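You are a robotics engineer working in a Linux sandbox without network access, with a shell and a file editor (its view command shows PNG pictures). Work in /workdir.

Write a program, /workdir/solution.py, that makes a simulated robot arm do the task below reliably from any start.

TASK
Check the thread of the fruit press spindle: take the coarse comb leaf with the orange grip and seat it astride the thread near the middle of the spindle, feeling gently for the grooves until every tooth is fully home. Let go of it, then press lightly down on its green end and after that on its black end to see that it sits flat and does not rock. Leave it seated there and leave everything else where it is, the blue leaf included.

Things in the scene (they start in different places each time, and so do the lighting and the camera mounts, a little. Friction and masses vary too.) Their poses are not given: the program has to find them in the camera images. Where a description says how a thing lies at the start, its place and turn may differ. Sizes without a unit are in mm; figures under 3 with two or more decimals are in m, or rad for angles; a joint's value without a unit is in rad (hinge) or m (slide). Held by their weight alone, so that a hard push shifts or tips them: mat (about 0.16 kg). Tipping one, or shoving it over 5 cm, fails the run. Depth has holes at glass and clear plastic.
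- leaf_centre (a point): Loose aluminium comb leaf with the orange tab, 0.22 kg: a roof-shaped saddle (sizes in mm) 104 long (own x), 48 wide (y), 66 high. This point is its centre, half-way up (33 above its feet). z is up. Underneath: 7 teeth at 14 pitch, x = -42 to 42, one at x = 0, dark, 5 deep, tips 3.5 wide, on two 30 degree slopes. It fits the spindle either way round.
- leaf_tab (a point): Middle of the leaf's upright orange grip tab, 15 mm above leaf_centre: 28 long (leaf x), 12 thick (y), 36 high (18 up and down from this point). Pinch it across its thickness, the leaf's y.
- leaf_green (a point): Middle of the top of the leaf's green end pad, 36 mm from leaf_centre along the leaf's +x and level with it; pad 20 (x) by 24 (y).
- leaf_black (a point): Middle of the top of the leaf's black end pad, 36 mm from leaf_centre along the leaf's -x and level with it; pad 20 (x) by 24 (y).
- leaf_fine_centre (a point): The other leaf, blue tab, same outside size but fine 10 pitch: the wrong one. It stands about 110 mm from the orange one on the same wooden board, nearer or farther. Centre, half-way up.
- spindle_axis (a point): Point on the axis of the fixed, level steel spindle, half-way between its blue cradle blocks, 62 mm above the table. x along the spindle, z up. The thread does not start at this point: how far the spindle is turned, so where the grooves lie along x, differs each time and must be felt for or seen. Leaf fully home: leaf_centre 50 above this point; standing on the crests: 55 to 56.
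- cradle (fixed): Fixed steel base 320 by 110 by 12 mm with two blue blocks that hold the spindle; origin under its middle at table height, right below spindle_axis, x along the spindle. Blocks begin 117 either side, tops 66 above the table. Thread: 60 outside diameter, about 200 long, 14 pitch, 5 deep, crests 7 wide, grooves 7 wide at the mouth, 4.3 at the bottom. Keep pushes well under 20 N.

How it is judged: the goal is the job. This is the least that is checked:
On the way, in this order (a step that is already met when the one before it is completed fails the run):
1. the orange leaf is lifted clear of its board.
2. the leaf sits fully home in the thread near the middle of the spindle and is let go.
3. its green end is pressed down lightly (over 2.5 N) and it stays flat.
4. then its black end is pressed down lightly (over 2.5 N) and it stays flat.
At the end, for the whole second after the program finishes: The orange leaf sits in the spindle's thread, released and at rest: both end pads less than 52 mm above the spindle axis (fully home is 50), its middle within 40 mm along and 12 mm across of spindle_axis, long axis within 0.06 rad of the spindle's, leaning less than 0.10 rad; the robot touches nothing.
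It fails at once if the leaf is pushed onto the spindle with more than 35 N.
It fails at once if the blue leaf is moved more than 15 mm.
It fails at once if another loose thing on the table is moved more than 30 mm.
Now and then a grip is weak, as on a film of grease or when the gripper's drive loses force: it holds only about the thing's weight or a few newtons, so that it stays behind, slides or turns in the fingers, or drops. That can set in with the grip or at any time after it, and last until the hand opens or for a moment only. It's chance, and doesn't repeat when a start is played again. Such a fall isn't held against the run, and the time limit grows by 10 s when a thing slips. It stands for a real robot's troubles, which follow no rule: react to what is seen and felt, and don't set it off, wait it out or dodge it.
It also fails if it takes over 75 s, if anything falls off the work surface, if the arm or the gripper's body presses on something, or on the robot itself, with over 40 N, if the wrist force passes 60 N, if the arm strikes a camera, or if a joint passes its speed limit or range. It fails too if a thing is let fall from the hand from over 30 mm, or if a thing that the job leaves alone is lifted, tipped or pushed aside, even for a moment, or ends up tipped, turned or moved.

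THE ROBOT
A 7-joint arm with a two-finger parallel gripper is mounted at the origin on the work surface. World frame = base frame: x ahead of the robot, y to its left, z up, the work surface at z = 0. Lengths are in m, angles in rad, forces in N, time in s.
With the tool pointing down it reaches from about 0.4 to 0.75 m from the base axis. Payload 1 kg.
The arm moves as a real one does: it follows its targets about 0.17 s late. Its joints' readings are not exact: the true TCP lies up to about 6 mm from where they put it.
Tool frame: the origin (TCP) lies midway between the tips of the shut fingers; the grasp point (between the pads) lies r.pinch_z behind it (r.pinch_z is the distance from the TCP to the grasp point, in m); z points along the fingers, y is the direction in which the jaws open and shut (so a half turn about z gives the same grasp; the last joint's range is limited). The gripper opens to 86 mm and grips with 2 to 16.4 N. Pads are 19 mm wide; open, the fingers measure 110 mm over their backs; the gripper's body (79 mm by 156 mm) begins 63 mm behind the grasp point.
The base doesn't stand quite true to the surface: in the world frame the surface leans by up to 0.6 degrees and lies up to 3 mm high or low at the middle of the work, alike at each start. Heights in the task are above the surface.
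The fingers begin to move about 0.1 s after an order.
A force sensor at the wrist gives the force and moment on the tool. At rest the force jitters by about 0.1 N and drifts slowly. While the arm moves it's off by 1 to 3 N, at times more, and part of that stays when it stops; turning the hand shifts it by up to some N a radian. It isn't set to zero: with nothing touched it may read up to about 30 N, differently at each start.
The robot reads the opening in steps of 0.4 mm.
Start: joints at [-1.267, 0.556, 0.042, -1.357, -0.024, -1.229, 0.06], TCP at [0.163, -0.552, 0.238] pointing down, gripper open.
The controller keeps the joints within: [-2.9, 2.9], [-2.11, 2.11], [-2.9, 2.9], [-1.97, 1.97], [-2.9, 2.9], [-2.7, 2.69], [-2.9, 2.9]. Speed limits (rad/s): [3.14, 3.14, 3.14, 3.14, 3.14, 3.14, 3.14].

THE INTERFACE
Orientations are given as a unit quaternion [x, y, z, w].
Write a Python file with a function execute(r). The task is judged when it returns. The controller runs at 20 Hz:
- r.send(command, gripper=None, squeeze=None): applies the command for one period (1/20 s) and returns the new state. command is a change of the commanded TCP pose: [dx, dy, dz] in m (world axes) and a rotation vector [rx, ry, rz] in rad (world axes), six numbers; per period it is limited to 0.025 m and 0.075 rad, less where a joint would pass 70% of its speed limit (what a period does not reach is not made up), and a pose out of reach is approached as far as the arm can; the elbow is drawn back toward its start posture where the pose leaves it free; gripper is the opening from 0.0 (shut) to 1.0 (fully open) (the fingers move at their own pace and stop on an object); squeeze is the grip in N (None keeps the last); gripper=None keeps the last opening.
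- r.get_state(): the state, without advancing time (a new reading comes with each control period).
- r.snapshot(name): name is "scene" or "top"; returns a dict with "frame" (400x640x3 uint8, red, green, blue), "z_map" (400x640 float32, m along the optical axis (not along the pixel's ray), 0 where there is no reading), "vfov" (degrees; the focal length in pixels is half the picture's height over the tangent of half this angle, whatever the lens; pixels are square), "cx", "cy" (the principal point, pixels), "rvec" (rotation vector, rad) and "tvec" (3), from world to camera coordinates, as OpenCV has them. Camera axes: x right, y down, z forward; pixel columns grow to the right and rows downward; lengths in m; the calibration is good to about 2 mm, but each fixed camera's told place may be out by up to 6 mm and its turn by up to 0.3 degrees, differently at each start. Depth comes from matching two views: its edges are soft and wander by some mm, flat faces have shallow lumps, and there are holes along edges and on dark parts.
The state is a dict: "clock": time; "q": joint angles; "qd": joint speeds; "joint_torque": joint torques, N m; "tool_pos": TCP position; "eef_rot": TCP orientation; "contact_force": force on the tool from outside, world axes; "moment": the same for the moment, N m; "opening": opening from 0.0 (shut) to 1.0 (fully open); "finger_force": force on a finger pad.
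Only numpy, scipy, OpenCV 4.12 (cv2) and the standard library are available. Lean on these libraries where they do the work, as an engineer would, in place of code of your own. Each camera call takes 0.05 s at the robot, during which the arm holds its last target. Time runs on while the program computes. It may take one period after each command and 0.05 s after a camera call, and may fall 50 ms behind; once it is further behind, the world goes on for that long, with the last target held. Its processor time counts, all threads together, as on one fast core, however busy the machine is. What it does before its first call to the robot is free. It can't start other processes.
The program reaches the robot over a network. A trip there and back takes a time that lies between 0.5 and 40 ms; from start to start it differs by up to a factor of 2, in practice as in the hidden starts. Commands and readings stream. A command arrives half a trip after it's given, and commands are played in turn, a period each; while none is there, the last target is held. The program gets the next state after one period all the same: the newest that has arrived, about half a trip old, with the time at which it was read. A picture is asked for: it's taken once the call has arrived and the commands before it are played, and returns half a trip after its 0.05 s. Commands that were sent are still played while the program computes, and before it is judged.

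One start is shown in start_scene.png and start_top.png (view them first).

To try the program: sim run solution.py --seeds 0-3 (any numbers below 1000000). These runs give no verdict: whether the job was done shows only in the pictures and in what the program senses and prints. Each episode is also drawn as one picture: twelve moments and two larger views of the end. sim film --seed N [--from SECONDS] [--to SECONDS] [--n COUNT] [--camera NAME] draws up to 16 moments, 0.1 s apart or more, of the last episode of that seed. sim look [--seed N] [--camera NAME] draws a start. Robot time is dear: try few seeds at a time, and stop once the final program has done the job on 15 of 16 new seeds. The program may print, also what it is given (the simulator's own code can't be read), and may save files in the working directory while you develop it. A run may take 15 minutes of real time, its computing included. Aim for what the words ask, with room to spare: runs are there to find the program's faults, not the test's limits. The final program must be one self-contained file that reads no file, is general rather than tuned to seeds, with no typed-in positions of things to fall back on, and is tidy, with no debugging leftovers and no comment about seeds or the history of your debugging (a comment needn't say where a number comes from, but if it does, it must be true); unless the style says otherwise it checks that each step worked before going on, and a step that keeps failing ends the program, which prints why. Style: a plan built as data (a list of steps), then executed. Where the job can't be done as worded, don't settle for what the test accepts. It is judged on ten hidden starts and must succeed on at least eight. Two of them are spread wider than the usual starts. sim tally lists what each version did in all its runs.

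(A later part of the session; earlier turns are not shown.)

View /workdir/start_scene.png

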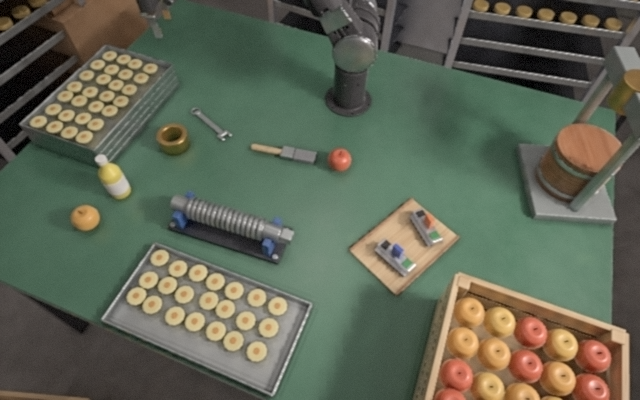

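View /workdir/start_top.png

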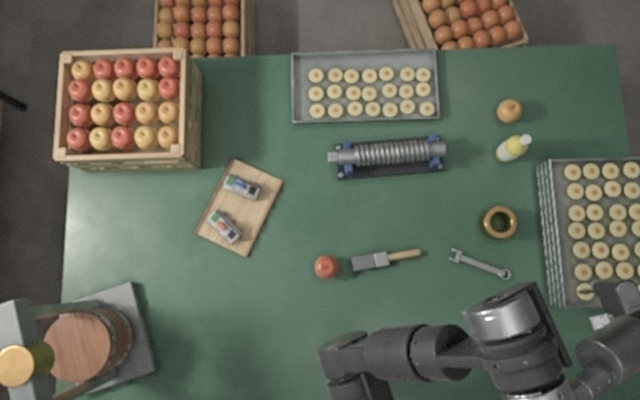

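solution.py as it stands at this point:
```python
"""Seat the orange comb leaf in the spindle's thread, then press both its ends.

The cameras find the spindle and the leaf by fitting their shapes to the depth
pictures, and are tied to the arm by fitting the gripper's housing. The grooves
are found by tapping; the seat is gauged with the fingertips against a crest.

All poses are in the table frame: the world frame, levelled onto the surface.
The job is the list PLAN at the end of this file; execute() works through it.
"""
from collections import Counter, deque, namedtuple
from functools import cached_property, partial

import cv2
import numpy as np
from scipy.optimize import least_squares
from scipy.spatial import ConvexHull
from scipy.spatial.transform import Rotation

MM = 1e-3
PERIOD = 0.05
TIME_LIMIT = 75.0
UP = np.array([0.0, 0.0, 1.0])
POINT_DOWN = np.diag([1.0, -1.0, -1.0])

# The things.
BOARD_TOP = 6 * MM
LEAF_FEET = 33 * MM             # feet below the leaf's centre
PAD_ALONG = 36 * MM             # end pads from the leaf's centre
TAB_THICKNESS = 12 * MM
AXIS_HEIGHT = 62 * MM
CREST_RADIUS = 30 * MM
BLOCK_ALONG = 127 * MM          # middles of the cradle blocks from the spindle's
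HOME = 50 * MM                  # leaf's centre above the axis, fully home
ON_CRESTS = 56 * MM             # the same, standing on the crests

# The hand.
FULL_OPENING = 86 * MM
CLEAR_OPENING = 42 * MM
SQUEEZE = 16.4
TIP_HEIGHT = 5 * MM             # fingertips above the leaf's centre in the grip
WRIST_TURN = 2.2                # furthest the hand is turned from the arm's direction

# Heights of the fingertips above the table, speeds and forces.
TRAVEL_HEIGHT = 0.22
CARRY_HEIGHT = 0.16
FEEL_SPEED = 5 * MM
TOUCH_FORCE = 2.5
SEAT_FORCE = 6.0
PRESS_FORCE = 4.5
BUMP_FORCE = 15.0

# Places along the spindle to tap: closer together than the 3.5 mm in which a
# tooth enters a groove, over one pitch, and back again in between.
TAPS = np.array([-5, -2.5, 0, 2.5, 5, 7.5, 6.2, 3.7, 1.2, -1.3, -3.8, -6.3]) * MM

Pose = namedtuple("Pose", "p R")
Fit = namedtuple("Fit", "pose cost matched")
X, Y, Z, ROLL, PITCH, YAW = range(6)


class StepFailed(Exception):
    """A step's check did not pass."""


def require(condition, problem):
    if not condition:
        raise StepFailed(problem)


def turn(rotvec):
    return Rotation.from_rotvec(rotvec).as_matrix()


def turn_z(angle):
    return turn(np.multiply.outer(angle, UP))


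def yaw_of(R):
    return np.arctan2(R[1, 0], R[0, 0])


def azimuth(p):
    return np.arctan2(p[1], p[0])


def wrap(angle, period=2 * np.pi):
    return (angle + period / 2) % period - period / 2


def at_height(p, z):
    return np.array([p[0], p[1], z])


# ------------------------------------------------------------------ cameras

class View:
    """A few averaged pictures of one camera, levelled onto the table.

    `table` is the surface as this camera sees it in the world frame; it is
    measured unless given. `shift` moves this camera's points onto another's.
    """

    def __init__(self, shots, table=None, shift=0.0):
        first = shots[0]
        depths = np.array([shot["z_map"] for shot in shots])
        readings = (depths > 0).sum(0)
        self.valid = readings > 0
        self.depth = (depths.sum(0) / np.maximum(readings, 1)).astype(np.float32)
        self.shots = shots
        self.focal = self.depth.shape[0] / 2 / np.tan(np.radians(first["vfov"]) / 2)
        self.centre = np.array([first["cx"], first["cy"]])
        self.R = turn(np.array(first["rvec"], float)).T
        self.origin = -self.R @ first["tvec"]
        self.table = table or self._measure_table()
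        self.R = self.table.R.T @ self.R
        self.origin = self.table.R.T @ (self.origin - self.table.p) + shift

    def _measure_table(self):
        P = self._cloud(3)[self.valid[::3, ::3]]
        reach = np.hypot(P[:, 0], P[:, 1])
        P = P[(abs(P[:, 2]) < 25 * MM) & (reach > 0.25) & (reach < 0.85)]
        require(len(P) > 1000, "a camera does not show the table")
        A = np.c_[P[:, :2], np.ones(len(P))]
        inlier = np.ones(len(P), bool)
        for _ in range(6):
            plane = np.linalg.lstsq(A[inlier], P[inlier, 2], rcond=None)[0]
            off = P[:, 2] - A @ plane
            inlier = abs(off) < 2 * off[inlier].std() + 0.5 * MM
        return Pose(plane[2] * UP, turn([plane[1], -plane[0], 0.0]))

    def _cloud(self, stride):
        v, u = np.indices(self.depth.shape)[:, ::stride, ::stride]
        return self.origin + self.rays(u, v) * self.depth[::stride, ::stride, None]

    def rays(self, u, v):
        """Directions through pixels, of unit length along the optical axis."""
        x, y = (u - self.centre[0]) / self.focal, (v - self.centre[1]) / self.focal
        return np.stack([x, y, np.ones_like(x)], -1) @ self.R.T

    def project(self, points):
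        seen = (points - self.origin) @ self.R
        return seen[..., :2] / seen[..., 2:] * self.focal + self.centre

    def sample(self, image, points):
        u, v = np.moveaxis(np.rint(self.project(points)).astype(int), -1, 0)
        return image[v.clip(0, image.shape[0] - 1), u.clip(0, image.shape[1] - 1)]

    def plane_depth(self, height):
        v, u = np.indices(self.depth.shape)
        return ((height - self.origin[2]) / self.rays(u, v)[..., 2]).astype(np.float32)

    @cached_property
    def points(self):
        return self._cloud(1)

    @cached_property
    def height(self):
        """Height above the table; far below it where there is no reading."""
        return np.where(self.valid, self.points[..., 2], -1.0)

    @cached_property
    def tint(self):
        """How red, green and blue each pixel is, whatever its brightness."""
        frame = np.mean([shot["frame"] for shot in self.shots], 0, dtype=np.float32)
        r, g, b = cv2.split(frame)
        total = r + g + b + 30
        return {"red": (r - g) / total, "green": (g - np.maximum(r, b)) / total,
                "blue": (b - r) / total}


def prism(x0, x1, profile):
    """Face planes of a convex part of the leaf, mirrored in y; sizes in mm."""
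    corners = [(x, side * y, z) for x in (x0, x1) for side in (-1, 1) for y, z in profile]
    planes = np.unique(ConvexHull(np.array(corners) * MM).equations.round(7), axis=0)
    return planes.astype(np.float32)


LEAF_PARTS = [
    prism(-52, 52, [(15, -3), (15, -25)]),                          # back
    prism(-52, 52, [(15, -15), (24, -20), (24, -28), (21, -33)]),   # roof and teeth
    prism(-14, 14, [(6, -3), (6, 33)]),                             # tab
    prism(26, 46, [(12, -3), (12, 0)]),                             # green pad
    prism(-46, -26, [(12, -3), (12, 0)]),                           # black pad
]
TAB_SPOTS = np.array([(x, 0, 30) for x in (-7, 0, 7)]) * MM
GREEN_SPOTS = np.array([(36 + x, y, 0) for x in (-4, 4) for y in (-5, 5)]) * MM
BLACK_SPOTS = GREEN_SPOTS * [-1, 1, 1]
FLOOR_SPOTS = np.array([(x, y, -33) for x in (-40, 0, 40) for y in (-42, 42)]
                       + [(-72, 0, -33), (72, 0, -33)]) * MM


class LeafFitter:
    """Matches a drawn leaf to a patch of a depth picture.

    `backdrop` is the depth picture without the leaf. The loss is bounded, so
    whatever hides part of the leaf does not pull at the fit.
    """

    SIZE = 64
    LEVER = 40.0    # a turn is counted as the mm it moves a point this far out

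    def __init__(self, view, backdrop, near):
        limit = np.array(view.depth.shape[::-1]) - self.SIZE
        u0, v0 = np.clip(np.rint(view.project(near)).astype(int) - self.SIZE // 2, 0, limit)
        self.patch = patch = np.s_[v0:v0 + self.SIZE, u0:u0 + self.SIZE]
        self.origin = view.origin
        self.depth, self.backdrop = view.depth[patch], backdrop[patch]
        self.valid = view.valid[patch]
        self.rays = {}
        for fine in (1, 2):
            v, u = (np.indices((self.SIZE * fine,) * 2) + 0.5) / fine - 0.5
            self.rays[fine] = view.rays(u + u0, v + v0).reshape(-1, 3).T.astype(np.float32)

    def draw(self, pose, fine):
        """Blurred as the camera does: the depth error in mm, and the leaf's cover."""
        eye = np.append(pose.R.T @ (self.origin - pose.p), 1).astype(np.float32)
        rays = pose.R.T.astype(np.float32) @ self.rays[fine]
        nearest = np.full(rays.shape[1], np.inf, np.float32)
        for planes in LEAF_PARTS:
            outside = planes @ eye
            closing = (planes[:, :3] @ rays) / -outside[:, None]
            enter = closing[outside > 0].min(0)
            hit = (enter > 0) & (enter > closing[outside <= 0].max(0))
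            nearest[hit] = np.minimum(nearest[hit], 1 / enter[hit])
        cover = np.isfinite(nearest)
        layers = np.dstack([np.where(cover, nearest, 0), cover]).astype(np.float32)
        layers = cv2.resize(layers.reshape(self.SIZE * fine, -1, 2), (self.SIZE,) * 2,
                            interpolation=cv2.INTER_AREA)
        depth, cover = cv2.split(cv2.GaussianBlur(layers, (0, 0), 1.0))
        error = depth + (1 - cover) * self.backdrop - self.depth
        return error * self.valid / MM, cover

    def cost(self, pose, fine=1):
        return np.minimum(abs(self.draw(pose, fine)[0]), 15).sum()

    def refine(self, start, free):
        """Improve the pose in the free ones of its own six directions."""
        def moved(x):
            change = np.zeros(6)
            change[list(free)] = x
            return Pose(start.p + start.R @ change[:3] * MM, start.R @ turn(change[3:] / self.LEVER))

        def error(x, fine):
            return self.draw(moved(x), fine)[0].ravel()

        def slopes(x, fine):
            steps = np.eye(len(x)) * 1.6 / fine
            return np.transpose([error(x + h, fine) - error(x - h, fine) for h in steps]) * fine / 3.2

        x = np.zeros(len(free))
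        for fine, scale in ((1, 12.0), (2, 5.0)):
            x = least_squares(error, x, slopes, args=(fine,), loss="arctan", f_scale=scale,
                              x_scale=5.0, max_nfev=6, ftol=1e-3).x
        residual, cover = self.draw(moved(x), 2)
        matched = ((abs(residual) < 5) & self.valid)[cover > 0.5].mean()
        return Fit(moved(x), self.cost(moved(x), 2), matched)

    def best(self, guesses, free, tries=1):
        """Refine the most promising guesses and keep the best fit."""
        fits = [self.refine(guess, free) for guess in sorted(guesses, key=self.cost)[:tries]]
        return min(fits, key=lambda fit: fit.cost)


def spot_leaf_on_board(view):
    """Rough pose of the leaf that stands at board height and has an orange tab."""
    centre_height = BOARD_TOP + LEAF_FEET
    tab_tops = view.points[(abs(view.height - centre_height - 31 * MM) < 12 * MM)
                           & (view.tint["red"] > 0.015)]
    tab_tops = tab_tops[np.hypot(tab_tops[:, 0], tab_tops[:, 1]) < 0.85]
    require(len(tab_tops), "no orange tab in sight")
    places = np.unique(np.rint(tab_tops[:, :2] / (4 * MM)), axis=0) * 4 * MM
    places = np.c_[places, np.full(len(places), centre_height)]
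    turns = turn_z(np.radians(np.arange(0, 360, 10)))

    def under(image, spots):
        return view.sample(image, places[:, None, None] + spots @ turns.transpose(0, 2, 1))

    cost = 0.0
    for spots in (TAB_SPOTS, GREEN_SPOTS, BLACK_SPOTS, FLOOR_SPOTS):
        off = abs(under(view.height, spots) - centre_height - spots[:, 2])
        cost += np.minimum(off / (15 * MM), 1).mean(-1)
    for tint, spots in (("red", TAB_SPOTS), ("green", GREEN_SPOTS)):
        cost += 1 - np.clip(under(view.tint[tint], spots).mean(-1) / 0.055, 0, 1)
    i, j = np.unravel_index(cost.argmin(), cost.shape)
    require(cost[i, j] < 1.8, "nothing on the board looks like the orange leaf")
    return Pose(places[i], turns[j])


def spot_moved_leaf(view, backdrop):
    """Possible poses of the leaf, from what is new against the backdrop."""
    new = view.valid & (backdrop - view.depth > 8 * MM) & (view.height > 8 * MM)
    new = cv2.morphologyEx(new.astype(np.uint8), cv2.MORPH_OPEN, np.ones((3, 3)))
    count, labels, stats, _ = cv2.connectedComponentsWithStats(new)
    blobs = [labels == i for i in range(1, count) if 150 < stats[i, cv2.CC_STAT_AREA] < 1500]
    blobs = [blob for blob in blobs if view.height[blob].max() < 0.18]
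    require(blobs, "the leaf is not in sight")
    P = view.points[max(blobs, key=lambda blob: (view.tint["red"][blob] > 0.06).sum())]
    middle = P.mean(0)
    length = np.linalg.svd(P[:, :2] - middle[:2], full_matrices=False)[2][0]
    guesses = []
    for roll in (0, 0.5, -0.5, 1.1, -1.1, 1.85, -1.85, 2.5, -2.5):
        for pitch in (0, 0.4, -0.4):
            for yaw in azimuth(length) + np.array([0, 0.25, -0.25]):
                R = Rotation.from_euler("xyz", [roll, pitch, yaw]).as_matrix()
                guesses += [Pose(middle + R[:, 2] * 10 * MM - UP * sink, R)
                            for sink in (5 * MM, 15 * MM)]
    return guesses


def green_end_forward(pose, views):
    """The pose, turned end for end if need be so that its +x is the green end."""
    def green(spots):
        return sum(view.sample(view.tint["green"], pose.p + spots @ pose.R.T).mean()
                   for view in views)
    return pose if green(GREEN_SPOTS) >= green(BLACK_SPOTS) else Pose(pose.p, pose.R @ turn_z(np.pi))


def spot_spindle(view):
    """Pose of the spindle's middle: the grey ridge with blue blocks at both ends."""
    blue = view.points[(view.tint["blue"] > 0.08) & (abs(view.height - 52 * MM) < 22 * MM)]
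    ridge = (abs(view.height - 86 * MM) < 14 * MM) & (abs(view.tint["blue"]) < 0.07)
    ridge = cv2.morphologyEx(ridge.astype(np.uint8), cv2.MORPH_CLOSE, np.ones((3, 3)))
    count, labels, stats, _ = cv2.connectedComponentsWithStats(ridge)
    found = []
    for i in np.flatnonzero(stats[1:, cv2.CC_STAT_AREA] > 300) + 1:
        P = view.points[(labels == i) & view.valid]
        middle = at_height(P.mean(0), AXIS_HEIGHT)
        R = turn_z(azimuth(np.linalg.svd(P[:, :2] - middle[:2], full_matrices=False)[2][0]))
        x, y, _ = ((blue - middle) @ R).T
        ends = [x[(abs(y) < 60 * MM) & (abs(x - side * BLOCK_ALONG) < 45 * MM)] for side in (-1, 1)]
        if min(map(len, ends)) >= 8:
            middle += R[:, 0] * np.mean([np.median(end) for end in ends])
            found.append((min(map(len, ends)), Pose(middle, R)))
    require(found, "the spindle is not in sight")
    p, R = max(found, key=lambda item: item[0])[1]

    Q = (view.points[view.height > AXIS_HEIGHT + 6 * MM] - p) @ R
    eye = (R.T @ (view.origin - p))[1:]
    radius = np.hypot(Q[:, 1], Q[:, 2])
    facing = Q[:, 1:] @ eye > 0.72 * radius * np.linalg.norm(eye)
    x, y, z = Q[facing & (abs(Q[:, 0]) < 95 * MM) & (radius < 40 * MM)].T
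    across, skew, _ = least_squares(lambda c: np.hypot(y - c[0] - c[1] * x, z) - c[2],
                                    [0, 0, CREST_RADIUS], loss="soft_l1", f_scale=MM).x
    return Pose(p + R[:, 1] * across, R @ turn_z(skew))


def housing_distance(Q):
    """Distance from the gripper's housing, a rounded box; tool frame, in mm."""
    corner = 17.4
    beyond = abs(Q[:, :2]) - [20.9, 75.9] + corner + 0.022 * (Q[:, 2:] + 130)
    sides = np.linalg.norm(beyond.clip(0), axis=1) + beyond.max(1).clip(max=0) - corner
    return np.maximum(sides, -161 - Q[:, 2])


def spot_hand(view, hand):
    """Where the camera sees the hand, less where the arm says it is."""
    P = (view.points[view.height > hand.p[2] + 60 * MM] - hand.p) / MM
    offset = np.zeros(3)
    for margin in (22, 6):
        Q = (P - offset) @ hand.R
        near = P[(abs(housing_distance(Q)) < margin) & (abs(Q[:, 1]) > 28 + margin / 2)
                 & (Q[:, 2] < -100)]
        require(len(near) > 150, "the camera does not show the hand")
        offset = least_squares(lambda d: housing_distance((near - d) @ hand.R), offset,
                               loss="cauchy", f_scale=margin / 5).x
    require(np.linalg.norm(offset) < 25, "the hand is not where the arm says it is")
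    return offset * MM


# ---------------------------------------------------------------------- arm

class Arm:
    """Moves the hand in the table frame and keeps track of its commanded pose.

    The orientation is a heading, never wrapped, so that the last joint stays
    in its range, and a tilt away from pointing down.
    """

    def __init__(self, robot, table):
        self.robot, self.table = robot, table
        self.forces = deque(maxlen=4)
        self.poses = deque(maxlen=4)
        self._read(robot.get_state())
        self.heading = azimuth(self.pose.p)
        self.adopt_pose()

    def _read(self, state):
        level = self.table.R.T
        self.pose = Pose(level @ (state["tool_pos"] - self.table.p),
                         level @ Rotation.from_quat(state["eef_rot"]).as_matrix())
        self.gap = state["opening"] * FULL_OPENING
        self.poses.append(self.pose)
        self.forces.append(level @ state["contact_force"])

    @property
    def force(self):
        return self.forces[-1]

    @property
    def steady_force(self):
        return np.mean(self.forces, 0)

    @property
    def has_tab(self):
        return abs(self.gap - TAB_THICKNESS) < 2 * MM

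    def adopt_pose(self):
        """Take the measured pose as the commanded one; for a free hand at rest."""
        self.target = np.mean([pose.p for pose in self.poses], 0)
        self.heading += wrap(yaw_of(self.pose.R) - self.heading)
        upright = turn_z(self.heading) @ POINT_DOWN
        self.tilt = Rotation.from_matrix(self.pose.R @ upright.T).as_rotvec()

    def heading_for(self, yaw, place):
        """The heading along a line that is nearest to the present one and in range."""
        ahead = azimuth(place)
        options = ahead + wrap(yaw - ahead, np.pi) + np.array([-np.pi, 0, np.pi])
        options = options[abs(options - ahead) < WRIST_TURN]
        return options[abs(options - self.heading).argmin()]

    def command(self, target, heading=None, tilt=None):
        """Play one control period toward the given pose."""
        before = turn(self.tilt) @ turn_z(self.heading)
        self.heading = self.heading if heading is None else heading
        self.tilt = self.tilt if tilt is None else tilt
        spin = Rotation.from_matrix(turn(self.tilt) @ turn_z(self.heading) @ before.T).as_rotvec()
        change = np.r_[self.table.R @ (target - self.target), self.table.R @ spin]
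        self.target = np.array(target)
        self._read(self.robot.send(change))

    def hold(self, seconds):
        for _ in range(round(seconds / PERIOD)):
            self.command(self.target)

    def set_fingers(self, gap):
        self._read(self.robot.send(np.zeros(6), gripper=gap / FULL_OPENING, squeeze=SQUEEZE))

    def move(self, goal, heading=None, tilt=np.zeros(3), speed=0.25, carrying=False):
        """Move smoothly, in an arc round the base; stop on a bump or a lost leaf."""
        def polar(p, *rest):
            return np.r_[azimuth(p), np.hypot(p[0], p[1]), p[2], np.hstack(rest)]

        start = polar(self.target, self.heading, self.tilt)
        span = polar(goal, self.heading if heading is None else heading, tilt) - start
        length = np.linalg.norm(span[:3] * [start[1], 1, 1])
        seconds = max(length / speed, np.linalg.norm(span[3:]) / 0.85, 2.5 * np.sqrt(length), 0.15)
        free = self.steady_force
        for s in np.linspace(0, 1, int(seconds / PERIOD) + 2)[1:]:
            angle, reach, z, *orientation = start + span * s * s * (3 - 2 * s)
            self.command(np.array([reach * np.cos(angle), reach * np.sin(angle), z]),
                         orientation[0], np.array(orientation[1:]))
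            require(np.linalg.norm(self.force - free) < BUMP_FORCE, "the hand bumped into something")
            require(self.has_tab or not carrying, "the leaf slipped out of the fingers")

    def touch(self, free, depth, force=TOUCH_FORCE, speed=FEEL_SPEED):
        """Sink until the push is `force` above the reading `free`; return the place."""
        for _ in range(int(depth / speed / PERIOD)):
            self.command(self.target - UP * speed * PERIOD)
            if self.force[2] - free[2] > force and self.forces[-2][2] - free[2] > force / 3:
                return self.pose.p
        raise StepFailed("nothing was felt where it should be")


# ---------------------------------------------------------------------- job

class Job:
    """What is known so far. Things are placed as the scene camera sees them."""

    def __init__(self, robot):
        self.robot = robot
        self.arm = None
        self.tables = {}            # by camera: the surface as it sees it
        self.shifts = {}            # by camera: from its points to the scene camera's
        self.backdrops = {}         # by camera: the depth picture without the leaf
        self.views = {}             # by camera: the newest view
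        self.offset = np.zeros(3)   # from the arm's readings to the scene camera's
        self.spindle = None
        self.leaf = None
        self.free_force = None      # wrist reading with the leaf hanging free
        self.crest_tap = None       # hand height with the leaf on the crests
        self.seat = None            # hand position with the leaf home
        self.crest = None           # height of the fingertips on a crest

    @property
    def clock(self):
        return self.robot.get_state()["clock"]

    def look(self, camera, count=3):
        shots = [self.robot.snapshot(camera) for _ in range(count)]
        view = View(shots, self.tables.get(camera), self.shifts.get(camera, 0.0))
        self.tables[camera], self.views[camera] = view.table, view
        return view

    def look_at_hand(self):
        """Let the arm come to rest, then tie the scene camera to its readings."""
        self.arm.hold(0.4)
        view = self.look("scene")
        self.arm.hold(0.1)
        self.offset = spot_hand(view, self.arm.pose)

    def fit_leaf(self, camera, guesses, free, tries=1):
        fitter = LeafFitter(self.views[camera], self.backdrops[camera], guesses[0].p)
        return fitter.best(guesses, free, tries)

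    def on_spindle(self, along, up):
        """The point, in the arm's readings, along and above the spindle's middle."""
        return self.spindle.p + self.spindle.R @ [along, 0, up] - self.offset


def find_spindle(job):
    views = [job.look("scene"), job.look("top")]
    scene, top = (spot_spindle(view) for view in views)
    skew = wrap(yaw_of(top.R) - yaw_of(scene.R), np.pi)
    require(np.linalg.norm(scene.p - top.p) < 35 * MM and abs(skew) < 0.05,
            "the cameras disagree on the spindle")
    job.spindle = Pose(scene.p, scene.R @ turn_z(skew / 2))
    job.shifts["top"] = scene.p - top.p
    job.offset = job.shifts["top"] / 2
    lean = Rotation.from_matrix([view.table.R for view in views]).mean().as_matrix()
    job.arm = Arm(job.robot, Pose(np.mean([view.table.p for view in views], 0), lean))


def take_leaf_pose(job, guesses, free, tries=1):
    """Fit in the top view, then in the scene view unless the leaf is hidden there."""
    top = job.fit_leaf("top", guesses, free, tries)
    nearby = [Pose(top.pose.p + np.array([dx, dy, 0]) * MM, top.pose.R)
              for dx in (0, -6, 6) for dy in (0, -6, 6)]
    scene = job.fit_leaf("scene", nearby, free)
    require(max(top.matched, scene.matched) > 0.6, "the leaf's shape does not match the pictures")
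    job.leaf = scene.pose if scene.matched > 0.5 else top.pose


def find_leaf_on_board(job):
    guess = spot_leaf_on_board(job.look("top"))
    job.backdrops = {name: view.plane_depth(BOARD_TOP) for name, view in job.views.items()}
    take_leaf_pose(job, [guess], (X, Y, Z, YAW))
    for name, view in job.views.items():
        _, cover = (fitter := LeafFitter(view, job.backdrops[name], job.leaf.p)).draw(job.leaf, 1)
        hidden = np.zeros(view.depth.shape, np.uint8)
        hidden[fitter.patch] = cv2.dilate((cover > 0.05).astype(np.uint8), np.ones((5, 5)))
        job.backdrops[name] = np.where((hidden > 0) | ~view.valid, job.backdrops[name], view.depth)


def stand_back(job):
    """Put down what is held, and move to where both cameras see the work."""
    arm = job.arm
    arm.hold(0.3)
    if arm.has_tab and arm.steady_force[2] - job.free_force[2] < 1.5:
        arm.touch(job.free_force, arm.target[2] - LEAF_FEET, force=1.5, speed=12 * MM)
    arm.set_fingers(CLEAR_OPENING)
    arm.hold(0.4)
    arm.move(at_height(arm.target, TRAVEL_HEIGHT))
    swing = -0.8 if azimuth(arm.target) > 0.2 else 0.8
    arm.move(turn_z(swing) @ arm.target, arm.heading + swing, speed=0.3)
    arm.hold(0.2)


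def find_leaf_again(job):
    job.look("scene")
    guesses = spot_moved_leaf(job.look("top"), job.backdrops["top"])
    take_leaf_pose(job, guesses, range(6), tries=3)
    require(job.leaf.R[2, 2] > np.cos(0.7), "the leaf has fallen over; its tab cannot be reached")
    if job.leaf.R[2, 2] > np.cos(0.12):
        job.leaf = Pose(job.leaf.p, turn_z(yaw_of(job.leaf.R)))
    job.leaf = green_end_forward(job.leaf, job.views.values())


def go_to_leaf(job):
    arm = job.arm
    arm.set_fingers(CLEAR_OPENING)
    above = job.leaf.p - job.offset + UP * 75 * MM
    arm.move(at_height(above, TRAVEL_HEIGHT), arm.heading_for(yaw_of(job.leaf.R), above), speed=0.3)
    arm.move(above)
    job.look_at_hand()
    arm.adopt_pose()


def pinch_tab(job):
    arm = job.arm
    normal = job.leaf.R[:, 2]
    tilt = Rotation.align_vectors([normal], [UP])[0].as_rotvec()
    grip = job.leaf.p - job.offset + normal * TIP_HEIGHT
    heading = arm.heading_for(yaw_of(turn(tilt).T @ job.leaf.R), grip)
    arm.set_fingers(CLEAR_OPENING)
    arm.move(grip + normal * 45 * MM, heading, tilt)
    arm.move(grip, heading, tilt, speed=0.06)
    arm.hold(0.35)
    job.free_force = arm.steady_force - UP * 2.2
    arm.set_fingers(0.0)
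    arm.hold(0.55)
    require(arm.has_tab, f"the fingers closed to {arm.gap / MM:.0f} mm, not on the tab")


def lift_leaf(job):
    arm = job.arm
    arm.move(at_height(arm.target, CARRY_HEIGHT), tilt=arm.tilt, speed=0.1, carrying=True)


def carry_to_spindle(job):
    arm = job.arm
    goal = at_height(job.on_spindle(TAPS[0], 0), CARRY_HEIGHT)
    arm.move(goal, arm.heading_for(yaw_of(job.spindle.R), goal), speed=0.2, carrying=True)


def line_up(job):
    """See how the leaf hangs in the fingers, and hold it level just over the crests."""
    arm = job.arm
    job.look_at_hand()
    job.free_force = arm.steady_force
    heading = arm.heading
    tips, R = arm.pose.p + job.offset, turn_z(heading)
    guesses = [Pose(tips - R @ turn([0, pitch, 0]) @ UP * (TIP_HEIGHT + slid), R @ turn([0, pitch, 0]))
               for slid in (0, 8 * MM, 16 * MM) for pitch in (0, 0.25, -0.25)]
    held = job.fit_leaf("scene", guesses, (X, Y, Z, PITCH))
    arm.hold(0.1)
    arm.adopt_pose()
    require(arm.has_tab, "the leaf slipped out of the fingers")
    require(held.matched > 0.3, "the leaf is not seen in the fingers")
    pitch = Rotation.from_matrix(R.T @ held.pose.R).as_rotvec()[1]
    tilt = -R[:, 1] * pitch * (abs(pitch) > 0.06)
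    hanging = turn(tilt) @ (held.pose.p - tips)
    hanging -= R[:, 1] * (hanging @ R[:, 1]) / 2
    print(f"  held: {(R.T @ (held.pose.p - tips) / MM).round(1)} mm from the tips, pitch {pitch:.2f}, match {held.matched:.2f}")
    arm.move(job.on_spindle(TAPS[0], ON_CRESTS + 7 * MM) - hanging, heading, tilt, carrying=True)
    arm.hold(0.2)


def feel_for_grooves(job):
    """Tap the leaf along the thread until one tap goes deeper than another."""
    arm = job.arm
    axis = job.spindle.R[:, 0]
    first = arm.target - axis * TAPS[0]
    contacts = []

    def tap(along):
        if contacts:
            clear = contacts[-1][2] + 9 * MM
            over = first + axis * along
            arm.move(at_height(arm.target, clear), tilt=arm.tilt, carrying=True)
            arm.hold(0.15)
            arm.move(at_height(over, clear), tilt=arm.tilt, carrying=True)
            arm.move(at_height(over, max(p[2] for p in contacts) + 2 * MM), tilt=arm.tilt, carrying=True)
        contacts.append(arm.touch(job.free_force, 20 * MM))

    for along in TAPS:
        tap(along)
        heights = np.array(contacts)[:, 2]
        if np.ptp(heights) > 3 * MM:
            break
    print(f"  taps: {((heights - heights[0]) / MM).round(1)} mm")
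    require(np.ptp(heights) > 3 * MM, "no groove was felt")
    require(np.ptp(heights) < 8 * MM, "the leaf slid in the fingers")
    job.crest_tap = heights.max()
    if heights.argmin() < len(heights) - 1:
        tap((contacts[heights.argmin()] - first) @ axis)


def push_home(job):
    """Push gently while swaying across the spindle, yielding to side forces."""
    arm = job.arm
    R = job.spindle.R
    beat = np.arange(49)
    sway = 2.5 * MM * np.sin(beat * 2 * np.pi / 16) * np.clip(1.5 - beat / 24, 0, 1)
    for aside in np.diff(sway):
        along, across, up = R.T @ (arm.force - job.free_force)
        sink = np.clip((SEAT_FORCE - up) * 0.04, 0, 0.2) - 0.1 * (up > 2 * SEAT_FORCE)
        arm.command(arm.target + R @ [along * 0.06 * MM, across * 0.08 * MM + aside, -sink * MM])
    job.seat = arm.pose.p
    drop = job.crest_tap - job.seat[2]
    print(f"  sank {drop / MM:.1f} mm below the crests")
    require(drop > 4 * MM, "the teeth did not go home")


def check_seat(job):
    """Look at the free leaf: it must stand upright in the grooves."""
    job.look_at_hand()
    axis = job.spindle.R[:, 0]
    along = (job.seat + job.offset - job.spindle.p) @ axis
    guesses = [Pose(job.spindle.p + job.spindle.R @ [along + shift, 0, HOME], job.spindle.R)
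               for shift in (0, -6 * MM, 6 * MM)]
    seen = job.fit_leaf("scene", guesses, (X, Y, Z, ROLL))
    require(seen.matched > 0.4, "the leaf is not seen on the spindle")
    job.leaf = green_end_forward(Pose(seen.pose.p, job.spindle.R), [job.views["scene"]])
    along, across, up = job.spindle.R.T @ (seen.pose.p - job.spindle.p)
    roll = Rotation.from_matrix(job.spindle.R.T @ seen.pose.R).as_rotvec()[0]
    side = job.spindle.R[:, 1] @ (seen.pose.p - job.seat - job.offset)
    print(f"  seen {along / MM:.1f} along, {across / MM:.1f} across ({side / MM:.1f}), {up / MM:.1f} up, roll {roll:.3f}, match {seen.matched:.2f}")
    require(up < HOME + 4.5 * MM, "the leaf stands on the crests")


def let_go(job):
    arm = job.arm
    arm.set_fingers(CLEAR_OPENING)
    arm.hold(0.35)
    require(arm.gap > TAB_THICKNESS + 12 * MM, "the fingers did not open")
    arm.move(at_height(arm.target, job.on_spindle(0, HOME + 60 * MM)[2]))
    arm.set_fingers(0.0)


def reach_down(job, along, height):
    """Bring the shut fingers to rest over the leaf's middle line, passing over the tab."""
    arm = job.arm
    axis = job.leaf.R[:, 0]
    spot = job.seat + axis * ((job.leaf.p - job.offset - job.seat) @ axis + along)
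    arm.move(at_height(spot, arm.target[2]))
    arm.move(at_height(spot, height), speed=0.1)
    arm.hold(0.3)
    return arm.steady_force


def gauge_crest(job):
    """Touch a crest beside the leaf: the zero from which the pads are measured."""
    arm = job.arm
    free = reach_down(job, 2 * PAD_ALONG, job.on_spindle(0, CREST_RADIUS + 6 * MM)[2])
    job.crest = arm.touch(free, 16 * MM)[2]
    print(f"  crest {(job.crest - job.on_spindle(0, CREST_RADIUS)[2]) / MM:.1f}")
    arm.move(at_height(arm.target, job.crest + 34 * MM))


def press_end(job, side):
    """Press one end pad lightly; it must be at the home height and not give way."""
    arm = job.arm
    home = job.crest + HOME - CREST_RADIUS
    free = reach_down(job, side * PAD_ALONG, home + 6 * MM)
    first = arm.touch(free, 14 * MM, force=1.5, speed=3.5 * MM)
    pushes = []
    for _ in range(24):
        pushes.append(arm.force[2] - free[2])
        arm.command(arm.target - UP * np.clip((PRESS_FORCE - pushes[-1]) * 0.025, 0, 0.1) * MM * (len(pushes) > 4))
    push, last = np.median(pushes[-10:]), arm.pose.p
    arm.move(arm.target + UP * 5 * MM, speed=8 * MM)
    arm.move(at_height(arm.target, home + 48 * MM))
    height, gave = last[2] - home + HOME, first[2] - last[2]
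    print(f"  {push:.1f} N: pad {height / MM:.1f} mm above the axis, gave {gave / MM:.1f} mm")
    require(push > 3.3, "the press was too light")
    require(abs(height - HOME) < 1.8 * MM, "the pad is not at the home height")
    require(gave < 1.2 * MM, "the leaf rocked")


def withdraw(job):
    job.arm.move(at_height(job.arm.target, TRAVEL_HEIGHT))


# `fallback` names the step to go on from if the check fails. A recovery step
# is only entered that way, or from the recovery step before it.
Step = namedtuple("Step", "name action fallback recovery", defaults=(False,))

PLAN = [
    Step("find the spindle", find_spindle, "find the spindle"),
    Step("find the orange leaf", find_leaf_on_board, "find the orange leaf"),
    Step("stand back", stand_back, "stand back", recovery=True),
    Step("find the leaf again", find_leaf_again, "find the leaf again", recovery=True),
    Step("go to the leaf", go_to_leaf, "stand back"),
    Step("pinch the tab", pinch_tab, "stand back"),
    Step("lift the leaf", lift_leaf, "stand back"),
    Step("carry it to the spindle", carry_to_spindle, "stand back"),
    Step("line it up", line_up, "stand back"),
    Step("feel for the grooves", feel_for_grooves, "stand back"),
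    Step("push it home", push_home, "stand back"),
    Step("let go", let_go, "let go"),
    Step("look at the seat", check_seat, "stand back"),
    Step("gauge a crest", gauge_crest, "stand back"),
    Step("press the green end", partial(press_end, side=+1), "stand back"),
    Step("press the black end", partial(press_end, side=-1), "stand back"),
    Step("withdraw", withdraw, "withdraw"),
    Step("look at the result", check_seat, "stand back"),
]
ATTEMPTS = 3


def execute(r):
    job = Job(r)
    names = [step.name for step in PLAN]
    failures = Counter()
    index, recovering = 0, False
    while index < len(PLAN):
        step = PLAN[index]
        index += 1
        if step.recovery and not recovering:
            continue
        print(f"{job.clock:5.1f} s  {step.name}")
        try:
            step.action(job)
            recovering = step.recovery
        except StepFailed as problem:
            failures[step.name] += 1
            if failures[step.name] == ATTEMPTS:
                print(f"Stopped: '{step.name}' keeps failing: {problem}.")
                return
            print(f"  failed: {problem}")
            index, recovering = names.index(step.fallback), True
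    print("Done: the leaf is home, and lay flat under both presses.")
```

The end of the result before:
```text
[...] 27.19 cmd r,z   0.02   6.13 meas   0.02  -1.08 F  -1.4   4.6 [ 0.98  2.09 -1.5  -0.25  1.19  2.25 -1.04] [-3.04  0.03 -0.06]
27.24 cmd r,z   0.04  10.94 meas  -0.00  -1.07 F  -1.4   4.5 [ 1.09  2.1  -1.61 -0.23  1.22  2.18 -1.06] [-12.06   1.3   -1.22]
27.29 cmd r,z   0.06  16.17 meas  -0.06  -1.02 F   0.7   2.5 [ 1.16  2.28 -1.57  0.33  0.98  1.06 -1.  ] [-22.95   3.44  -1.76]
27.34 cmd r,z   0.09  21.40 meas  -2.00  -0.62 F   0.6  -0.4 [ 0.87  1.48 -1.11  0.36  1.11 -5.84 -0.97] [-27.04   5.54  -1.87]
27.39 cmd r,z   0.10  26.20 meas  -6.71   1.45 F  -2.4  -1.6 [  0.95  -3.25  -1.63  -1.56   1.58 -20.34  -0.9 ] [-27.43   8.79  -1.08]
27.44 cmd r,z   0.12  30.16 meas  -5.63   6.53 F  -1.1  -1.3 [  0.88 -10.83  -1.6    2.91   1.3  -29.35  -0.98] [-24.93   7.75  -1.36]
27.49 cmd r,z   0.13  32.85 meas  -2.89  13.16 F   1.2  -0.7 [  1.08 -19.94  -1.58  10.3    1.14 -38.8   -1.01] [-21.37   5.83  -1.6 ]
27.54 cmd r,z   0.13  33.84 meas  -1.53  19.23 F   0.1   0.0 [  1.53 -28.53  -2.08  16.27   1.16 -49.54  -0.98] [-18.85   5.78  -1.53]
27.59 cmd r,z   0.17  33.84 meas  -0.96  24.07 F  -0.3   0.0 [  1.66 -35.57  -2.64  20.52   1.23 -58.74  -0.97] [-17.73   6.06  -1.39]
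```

```bash
cd /workdir; cat > kin.py <<'E'
import pickle,numpy as np,itertools; from scipy.spatial.transform import Rotation as Rot
np.set_printoptions(precision=4,suppress=True,linewidth=160)
S=[l[2] for f in('x2','x1r','8031','8af7') for l in pickle.load(open('logs/%s.pkl'%f,'rb'))[0]][::7]
p=np.array([x['tool_pos'] for x in S]); q=np.array([x['q'] for x in S]); Rt=Rot.from_quat([x['eef_rot'] for x in S])
def chain(sg,q):
    R=Rot.identity(len(q)); out=[]
    for i in range(7): R=R*Rot.from_rotvec(np.outer(q[:,i]*sg[i],[0,1,0] if i%2 else [0,0,1])); out.append(R)
    return out
best=min(((((c:=chain(sg,q)[-1].inv()*Rt)*c.mean().inv()).magnitude().mean(),sg) for sg in itertools.product((1,-1),repeat=7))); print(best)
C=chain(best[1],q); A=np.concatenate([np.tile(np.eye(3)[:,2:],(len(q),1,1)),C[0].as_matrix()[:,:,:1]]+[C[i].as_matrix() for i in(2,4,6)]+[C[i].as_matrix()[:,:,:2] for i in(1,3,5)],2).reshape(-1,20)
x=np.linalg.lstsq(A,p.ravel(),rcond=1e-6)[0]; print(x,(A@x-p.ravel()).std())
E
python3 kin.py
```

```text
(np.float64(2.3862951613493673e-16), (1, 1, 1, -1, 1, -1, 1))
Traceback (most recent call last):
  File "/workdir/kin.py", line 10, in <module>
    C=chain(best[1],q); A=np.concatenate([np.tile(np.eye(3)[:,2:],(len(q),1,1)),C[0].as_matrix()[:,:,:1]]+[C[i].as_matrix() for i in(2,4,6)]+[C[i].as_matrix()[:,:,:2] for i in(1,3,5)],2).reshape(-1,20)
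                          ~~~~~~~~~~~~~~~~~~~~~~~~~~~~~~~~~~~~~~~~~~~~~~~~~~~~~~~~~~~~~~~~~~~~~~~~~~~~~~~~~~~~~~~~~~~~~~~~~~~~~~~~~~~~~~~~~~~~~~~~~~~~~~~~~~~~~~~~~~~~~~~~~~~~~~~~~~~~~~~~~~~~~~~~^^^^^^^
ValueError: cannot reshape array of size 26571 into shape (20)
```

```bash
cd /workdir; sed -i 's/reshape(-1,20)/reshape(-1,17)/' kin.py; python3 kin.py
```

```text
(np.float64(2.3862951613493673e-16), (1, 1, 1, -1, 1, -1, 1))
[ 0.2822 -0.     -0.     -0.0363  0.4531 -0.     -0.023   0.3519 -0.     -0.      0.3092  0.      0.0943  0.     -0.0363 -0.     -0.0229] 5.026152311334064e-16
```

```bash
cd /workdir; python3 - <<'E'
s=open('solution.py').read()
def rep(a,b):
    global s
    assert s.count(a)==1,(s.count(a),a); s=s.replace(a,b)
def between(a,b,new):
    global s
    i=s.index(a); j=s.index(b,i) if b else len(s); s=s[:i]+new+s[j:]
rep("WRIST_TURN = 2.2 ","SHOULDER = 282.2 * MM * UP      # on the second joint's axis\nWRIST_TURN = 2.2 ")
rep("# The hand.","# The robot.")
rep("TAB_THICKNESS = 12 * MM\n","TAB_THICKNESS = 12 * MM\nLEAF_WEIGHT = 2.2\n")
rep("SEAT_FORCE = 6.0","SEAT_FORCE = 5.0")
rep("TIME_LIMIT = 75.0\n","TIME_LIMIT = 75.0\nRESEAT_TIME = 30.0              # to seat the leaf anew and press it again\n")
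between("# Places along the spindle to tap","Pose = named",'''# Places along the spindle to tap: closer together than the 3.5 mm in which a
# tooth enters a groove, over one pitch, and back again in between.
TAPS = np.array([0, 2.5, 5, 7.5, 10, 12.5, 11.2, 8.7, 6.2, 3.7, 1.2, -1.3]) * MM

''')
rep("-161 - Q[:, 2]","-163 - Q[:, 2]")
rep("""        residual, cover = self.draw(moved(x), 2)
        matched = ((abs(residual) < 5) & self.valid)[cover > 0.5].mean()
""","""        residual, cover = self.draw(moved(x), 2)
        fits = (abs(residual) < 5) & (self.backdrop - self.depth > 5 * MM) & self.valid
        matched = fits.sum(where=cover > 0.5) / max((cover > 0.5).sum(), 1)
""")
rep("""        self.poses.append(self.pose)
""","""        self.base_angle = state["q"][0]
        self.poses.append(self.pose)
""")
between("    def touch(self","# ---------------------------------------------------------------------- job",'''    def shoulder_motion(self, place):
        """Shift and turn of a hand at `place`, per metre of rise, from the shoulder alone."""
        axis = turn_z(self.base_angle)[:, 1]
        shift = np.cross(axis, place - SHOULDER)
        return shift / shift[2], axis / shift[2]

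    def swing(self, rise):
        """Rise or sink by the shoulder joint alone, for one period.

        The joints stick and break free at different moments, so an ordinary
        reversal throws the fingertips some 5 mm sideways. This one does not.
        """
        shift, spin = self.shoulder_motion(self.target)
        self.command(self.target + shift * rise, tilt=self.tilt + spin * rise)

    def slide(self, rise):
        """Rise or sink straight, for one period."""
        self.command(self.target + UP * rise)

    def touch(self, free, depth, force=TOUCH_FORCE, speed=FEEL_SPEED, way=None):
        """Sink until the push is `force` above the reading `free`; tell if it came."""
        for _ in range(int(depth / speed / PERIOD)):
            (way or self.slide)(-speed * PERIOD)
            if self.force[2] - free[2] > force and self.forces[-2][2] - free[2] > force / 3:
                return True
        return False

    def bear_down(self, free, force, way):
        """From a touch, raise the push to `force` in small steps; return the push."""
        for _ in range(6):
            self.hold(0.35)
            push = self.steady_force[2] - free[2]
            if push > force - 0.5:
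                break
            way(-(force - push) / 8 * MM)
        return push

    def lift_off(self):
        """Leave a surface without dragging on it."""
        clear = self.pose.p[2] + 2.5 * MM
        for _ in range(30):
            self.swing(20 * MM * PERIOD)
            if self.pose.p[2] > clear:
                return
        raise StepFailed("the hand did not lift off")


''')
rep("""        self.crest_tap = None """,'''        self.first_tap = -6 * MM    # where along the spindle the search begins
        self.crest_tap = None ''')
rep("        self.crest = None  ","        self.lean = None            # of the seated leaf, as last seen\n        self.crest = None  ")
between("def stand_back(job)","def find_leaf_again",'''def empty_hand(job):
    """Put down what is held, gently, and get the fingers clear of it."""
    arm = job.arm
    arm.hold(0.2)
    if arm.has_tab:
        arm.touch(job.free_force, arm.target[2] - LEAF_FEET + 5 * MM, force=1.8, speed=10 * MM)
    arm.set_fingers(CLEAR_OPENING)
    arm.hold(0.35)
    arm.move(at_height(arm.target, max(arm.target[2], job.on_spindle(0, HOME + 60 * MM)[2])))


def stand_back(job):
    """Move to where both cameras see the place of the last work."""
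    arm = job.arm
    aside = -0.8 if azimuth(arm.target) > 0.2 else 0.8
    arm.move(at_height(arm.target, TRAVEL_HEIGHT))
    arm.move(turn_z(aside) @ arm.target, arm.heading + aside, speed=0.3)
    arm.hold(0.2)


''')
rep("UP * 2.2","UP * LEAF_WEIGHT")
rep("job.on_spindle(TAPS[0], 0)","job.on_spindle(job.first_tap, 0)")
rep("job.on_spindle(TAPS[0], ON_CRESTS + 7 * MM)","job.on_spindle(job.first_tap, ON_CRESTS + 6 * MM)")
rep("    hanging -= R[:, 1] * (hanging @ R[:, 1]) / 2\n","    hanging -= R[:, 1] * (hanging @ R[:, 1]) / 4\n")
rep("first = arm.target - axis * TAPS[0]","first = arm.target")
rep("        contacts.append(arm.touch(job.free_force, 20 * MM))\n","""        require(arm.touch(job.free_force, 20 * MM), "the leaf did not meet the thread")
        contacts.append(arm.pose.p)
        print('   tap', (job.spindle.R.T @ (arm.pose.p - arm.target) / MM).round(1), (job.spindle.R.T @ (arm.force - job.free_force)).round(1))  #DBG
""")
between("def push_home(job)",None,'''def push_home(job):
    arm = job.arm
    push = arm.bear_down(job.free_force, SEAT_FORCE, arm.slide)
    job.seat = arm.pose.p
    drop = job.crest_tap - job.seat[2]
    print(f"  {push:.1f} N: {drop / MM:.1f} mm below the crests")
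    print('   seat', (job.spindle.R.T @ (arm.pose.p - arm.target) / MM).round(1), (job.spindle.R.T @ (arm.force - job.free_force)).round(1))  #DBG
    require(drop > 4 * MM, "the teeth did not go home")


def let_go(job):
    arm = job.arm
    arm.set_fingers(CLEAR_OPENING)
    arm.hold(0.35)
    require(arm.gap > TAB_THICKNESS + 12 * MM, "the fingers did not open")
    arm.move(at_height(arm.target, job.on_spindle(0, HOME + 60 * MM)[2]))


def find_leaf_on_spindle(job):
    job.look_at_hand()
    p, R = job.spindle
    guesses = [Pose(p + R @ ([along, 0, 0] + turn([roll, 0, 0]) @ UP * (HOME + 2 * MM)), R @ turn([roll, 0, 0]))
               for along in np.array([0, -6, 6, -12, 12, -18, 18]) * MM for roll in (0, -0.12, 0.12)]
    seen = job.fit_leaf("scene", guesses, (X, Y, Z, ROLL))
    along, across, up = R.T @ (seen.pose.p - p)
    roll = Rotation.from_matrix(R.T @ seen.pose.R).as_rotvec()[0]
    print(f"   seen {along / MM:.1f} along, {across / MM:.1f} across, {up / MM:.1f} up, roll {roll:.3f}, match {seen.matched:.2f}", job.seat is not None and (R.T @ (seen.pose.p - job.seat - job.offset) / MM).round(1))  #DBG
    require(seen.matched > 0.5 and abs(up - HOME) < 12 * MM, "the leaf is not on the spindle")
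    job.lean = (roll - across / up) / 2
    job.leaf = green_end_forward(Pose(seen.pose.p, R), [job.views["scene"]])
    if up < (HOME + ON_CRESTS) / 2:
        job.first_tap = along - 3.5 * MM


def check_seat(job):
    """The leaf as just seen must be upright in the grooves; be fussy while there is time."""
    along, _, up = job.spindle.R.T @ (job.leaf.p - job.spindle.p)
    print(f"  {along / MM:.0f} mm from the middle, {up / MM:.0f} mm up, leaning {job.lean:.3f} rad")
    require(abs(along) < 30 * MM, "the leaf is far from the middle")
    require(up < HOME + 4 * MM, "the leaf stands on the crests")
    require(abs(job.lean) < (0.055 if job.clock < TIME_LIMIT - RESEAT_TIME else 0.09), "the leaf leans")


def over_leaf(job, along, height):
    """A point over the leaf's middle line, `along` toward its green end."""
    axis = job.leaf.R[:, 0]
    return at_height(job.seat + axis * ((job.leaf.p - job.offset - job.seat) @ axis + along), height)


def reach_down(arm, spot):
    """Bring the shut fingers across and down to a spot; return the wrist reading there."""
    arm.set_fingers(0.0)
    arm.move(at_height(spot, arm.target[2]))
    arm.move(spot, speed=0.1)
    arm.hold(0.3)
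    return arm.steady_force


def gauge_crest(job):
    """Touch a crest beside the leaf: the zero from which the pads are measured."""
    arm = job.arm
    free = reach_down(arm, over_leaf(job, 2 * PAD_ALONG, job.on_spindle(0, CREST_RADIUS + 6 * MM)[2]))
    felt = arm.touch(free, 16 * MM)
    job.crest = arm.pose.p[2]
    print(f"   crest {(job.crest - job.on_spindle(0, CREST_RADIUS)[2]) / MM:.1f}")  #DBG
    arm.move(at_height(arm.target, job.crest + 34 * MM))
    require(felt, "the thread was not felt")


def press_end(job, side):
    """Press one end pad lightly; it must be at the home height and not give way."""
    arm = job.arm
    pad = over_leaf(job, side * PAD_ALONG, job.crest + HOME - CREST_RADIUS)
    # A slow, straight run-in steadies the joints; the last of the way is a swing.
    run_in, last_bit = 4.5 * MM, 2 * MM
    free = reach_down(arm, pad + arm.shoulder_motion(pad)[0] * last_bit + UP * run_in)
    felt = (arm.touch(free, run_in, force=1.5)
            or arm.touch(free, 3 * last_bit, force=1.2, speed=2 * MM, way=arm.swing))
    first = arm.pose.p
    push = arm.bear_down(free, PRESS_FORCE, arm.swing) if felt else 0.0
    arm.hold(0.5)
    height, gave = HOME + arm.pose.p[2] - pad[2], first[2] - arm.pose.p[2]
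    print('   press', (job.spindle.R.T @ (first - pad) / MM).round(1), (job.spindle.R.T @ (arm.pose.p - pad) / MM).round(1), (job.spindle.R.T @ (arm.force - free)).round(1))  #DBG
    arm.lift_off()
    arm.move(at_height(arm.target, pad[2] + 48 * MM))
    print(f"  {push:.1f} N: pad {height / MM:.1f} mm above the axis, gave {gave / MM:.1f} mm")
    require(push > 3.3, "the pad was not pressed")
    require(abs(height - HOME) < 2 * MM, "the pad is not at the home height")
    require(gave < 1.2 * MM, "the leaf rocked")


def withdraw(job):
    job.arm.move(at_height(job.arm.target, TRAVEL_HEIGHT))


# A step is followed by the next in the list, or by the one named in `then`.
# If its check fails, work goes on from the one named in `otherwise`.
Step = namedtuple("Step", "name action otherwise then", defaults=(None,))
DONE = "done"
ATTEMPTS = 3

PLAN = [
    Step("find the spindle", find_spindle, "find the spindle"),
    Step("find the orange leaf", find_leaf_on_board, "find the orange leaf"),
    Step("go to the leaf", go_to_leaf, "stand back"),
    Step("pinch the tab", pinch_tab, "empty the hand"),
    Step("lift the leaf", lift_leaf, "empty the hand"),
    Step("carry it to the spindle", carry_to_spindle, "empty the hand"),
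    Step("line it up", line_up, "empty the hand"),
    Step("feel for the grooves", feel_for_grooves, "empty the hand"),
    Step("push it home", push_home, "empty the hand"),
    Step("let go", let_go, "let go"),
    Step("look at the seat", find_leaf_on_spindle, "stand back"),
    Step("check the seat", check_seat, "pinch the tab"),
    Step("gauge a crest", gauge_crest, "empty the hand"),
    Step("press the green end", partial(press_end, side=+1), "empty the hand"),
    Step("press the black end", partial(press_end, side=-1), "empty the hand"),
    Step("withdraw", withdraw, "withdraw"),
    Step("look at the result", find_leaf_on_spindle, "stand back"),
    Step("check the result", check_seat, "pinch the tab", then=DONE),
    # Ways back into the job after a slip or a bad seat.
    Step("empty the hand", empty_hand, "empty the hand"),
    Step("look on the spindle", find_leaf_on_spindle, "stand back", then="pinch the tab"),
    Step("stand back", stand_back, "stand back"),
    Step("find the leaf again", find_leaf_again, "find the leaf again", then="go to the leaf"),
]


def execute(r):
    job = Job(r)
    names = [step.name for step in PLAN]
    failures = Counter()
    name = names[0]
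    while name != DONE:
        index = names.index(name)
        step = PLAN[index]
        print(f"{job.clock:5.1f} s  {step.name}")
        try:
            step.action(job)
            name = step.then or names[index + 1]
        except StepFailed as problem:
            failures[name] += 1
            if failures[name] == ATTEMPTS:
                print(f"Stopped: '{name}' keeps failing: {problem}.")
                return
            print(f"  failed: {problem}")
            name = step.otherwise
    print("Done: the leaf is home, and lay flat under both presses.")
''')
rep('match {held.matched:.2f}")\n','match {held.matched:.2f}")  #DBG\n')
open('solution.py','w').write(s)
E
cat solution.py wrap.txt > dev.py; sim run dev.py --seeds 1-3
```

```text
seed 1: ran (41.37 s, 0.69 s of it while the program computed)
  peaks (forces smoothed over 0.04 s; joint_speed as a share of its limit): {'wrist_N': 8.65, 'joint_speed': 0.24}
  printed:
      0.0 s  find the spindle
      0.7 s  find the orange leaf
      1.2 s  go to the leaf
      6.4 s  pinch the tab
      8.7 s  lift the leaf
      9.9 s  carry it to the spindle
     11.7 s  line it up
      held: [-0.  -3.1 -2.2] mm from the tips, pitch 0.02, match 0.60
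     13.3 s  feel for the grooves
       tap [-0.2 -0.5  1.4] [0.7 0.  3.4]
       tap [-0.5 -0.5  1.6] [0.2 0.4 2.8]
       tap [-0.3 -0.4  1.5] [0.8 0.3 2.8]
       tap [-0.3 -0.4  1.6] [0.8 0.3 3.8]
       tap [ 0.7 -0.3  1.2] [2.7 0.7 3.7]
      taps: [ 0.   0.1  0.1  0.  -5.4] mm
     22.2 s  push it home
      8.5 N: 5.6 mm below the crests
       seat [ 0.7 -0.5  1.1] [4.2 1.4 8.7]
     22.5 s  let go
     23.6 s  look at the seat
       seen 5.2 along, -1.2 across, 48.0 up, roll 0.036, match 0.78 [ 0.2  1.6 -3.4]
     24.3 s  check the seat
      5 mm from the middle, 48 mm up, leaning 0.031 rad
     24.3 s  gauge a crest
       crest -0.2
     28.1 s  press the green end
       press [ 0.4 -0.3  0.5] [ 0.3 -0.4  0.4] [0.7 0.6 4.9]
      4.0 N: pad 50.4 mm above the axis, gave 0.1 mm
     33.0 s  press the black end
       press [-0.  -0.3  0.7] [-0.  -0.4  0.6] [0.8 0.2 5.2]
      5.3 N: pad 50.6 mm above the axis, gave 0.1 mm
     38.7 s  withdraw
     39.3 s  look at the result
       seen 4.9 along, -1.2 across, 48.3 up, roll 0.039, match 0.79 [-1.4  1.9 -3.3]
     40.0 s  check the result
      5 mm from the middle, 48 mm up, leaning 0.032 rad
    Done: the leaf is home, and lay flat under both presses.
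    log 8af7
seed 2: ran (41.08 s, 0.48 s of it while the program computed)
  peaks (forces smoothed over 0.04 s; joint_speed as a share of its limit): {'wrist_N': 6.93, 'joint_speed': 0.2}
  printed:
      0.0 s  find the spindle
      0.6 s  find the orange leaf
      1.1 s  go to the leaf
      6.4 s  pinch the tab
      8.6 s  lift the leaf
      9.8 s  carry it to the spindle
     12.6 s  line it up
      held: [-2.5  3.5 -4.1] mm from the tips, pitch -0.02, match 0.63
     14.2 s  feel for the grooves
       tap [-0.8  0.4  1.4] [-0.6 -0.8  3.4]
       tap [-0.4  0.5  1.7] [-0.2 -1.   3.2]
       tap [-0.4  0.6  1.6] [-0.3 -0.5  2.8]
       tap [-0.4  0.4  1.5] [-0.5 -0.7  3.2]
      taps: [ 0.  -0.  -0.1 -5.5] mm
     21.5 s  push it home
      7.9 N: 5.7 mm below the crests
       seat [-0.4  0.6  1.3] [-1.3 -1.8  7.9]
     21.8 s  let go
     22.8 s  look at the seat
       seen -0.9 along, 1.2 across, 49.0 up, roll -0.004, match 0.76 [ 0.  -1.2 -5.3]
     23.5 s  check the seat
      -1 mm from the middle, 49 mm up, leaning -0.014 rad
     23.5 s  gauge a crest
       crest 0.7
     27.1 s  press the green end
       press [-0.4  0.5  0.5] [-0.5  0.6  0.3] [-0.2 -1.   5.1]
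      5.0 N: pad 50.3 mm above the axis, gave 0.1 mm
     32.5 s  press the black end
       press [-1.   0.7  0.6] [-1.   0.8  0.5] [-0.5 -0.8  5.5]
      5.0 N: pad 50.5 mm above the axis, gave 0.1 mm
     38.3 s  withdraw
     39.0 s  look at the result
       seen -1.6 along, 0.7 across, 49.2 up, roll -0.005, match 0.79 [-1.7 -2.  -4.7]
     39.7 s  check the result
      -2 mm from the middle, 49 mm up, leaning -0.010 rad
    Done: the leaf is home, and lay flat under both presses.
    log 8031
seed 3: ran (54.64 s, 0.92 s of it while the program computed)
  peaks (forces smoothed over 0.04 s; joint_speed as a share of its limit): {'wrist_N': 9.78, 'joint_speed': 0.43}
  printed:
      0.0 s  find the spindle
      0.5 s  find the orange leaf
      1.2 s  go to the leaf
      6.0 s  pinch the tab
      8.3 s  lift the leaf
      9.5 s  carry it to the spindle
     11.5 s  line it up
      held: [-2.7  2.8 -0.9] mm from the tips, pitch 0.04, match 0.56
     13.0 s  feel for the grooves
       tap [-0.  -0.2  0.3] [0.3 1.1 3. ]
       tap [-1.3 -1.2  1.2] [-1.7  0.8  2.6]
       tap [-3.1 -2.   2.5] [-5.2 -0.5  2.6]
       tap [-3.4 -1.5  3. ] [-5.4  0.   2.5]
      taps: [0.  0.7 1.6 5.6] mm
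       tap [ 0.4 -2.5  2.6] [0.1 0.9 2.8]
     20.3 s  push it home
      5.9 N: -0.8 mm below the crests
       seat [-1.5 -1.1  0.3] [-0.8  1.7  6.1]
      failed: the teeth did not go home
     20.6 s  empty the hand
     21.9 s  look on the spindle
       seen -5.8 along, -0.8 across, 53.3 up, roll 0.078, match 0.76 [-2.3  2.7 -4.6]
     22.6 s  pinch the tab
     24.7 s  lift the leaf
     25.2 s  carry it to the spindle
     25.4 s  line it up
      held: [-1.6  3.8 -1.8] mm from the tips, pitch 0.05, match 0.52
     26.9 s  feel for the grooves
       tap [ 0.8 -0.   1. ] [1.5 0.7 2.7]
       tap [-0.7 -0.2  1.5] [-0.5  0.2  2.6]
       tap [-1.  -1.2  5.1] [-0.2  1.8  5.7]
      taps: [0.  0.  5.9] mm
       tap [0.  0.1 1.3] [1.6 0.2 3.1]
     34.7 s  push it home
      8.0 N: 6.1 mm below the crests
       seat [ 0.  -0.1  1.2] [2.8 1.3 8.2]
     35.1 s  let go
     36.1 s  look at the seat
       seen -3.5 along, -0.5 across, 47.9 up, roll 0.062, match 0.75 [-0.3  2.3 -4.2]
     36.8 s  check the seat
      -3 mm from the middle, 48 mm up, leaning 0.036 rad
     36.8 s  gauge a crest
       crest 0.1
     40.6 s  press the green end
       press [-0.1 -0.2  0.3] [-0.1 -0.3  0.2] [0.7 0.5 5.1]
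      5.1 N: pad 50.2 mm above the axis, gave 0.1 mm
     46.0 s  press the black end
       press [-0.1 -0.1  0.5] [-0.1 -0.1  0.4] [ 0.7 -0.   5.6]
      5.4 N: pad 50.4 mm above the axis, gave 0.1 mm
     51.8 s  withdraw
     52.4 s  look at the result
       seen -2.5 along, -0.6 across, 48.1 up, roll 0.055, match 0.80 [ 0.9  1.3 -3.9]
     53.3 s  check the result
      -3 mm from the middle, 48 mm up, leaning 0.034 rad
    Done: the leaf is home, and lay flat under both presses.
    log 8053
seed 1 drawn, picture: /workdir/pics/film_14_1.png
seed 2 drawn, picture: /workdir/pics/film_14_2.png
seed 3 drawn, picture: /workdir/pics/film_14_3.png
3 run
```

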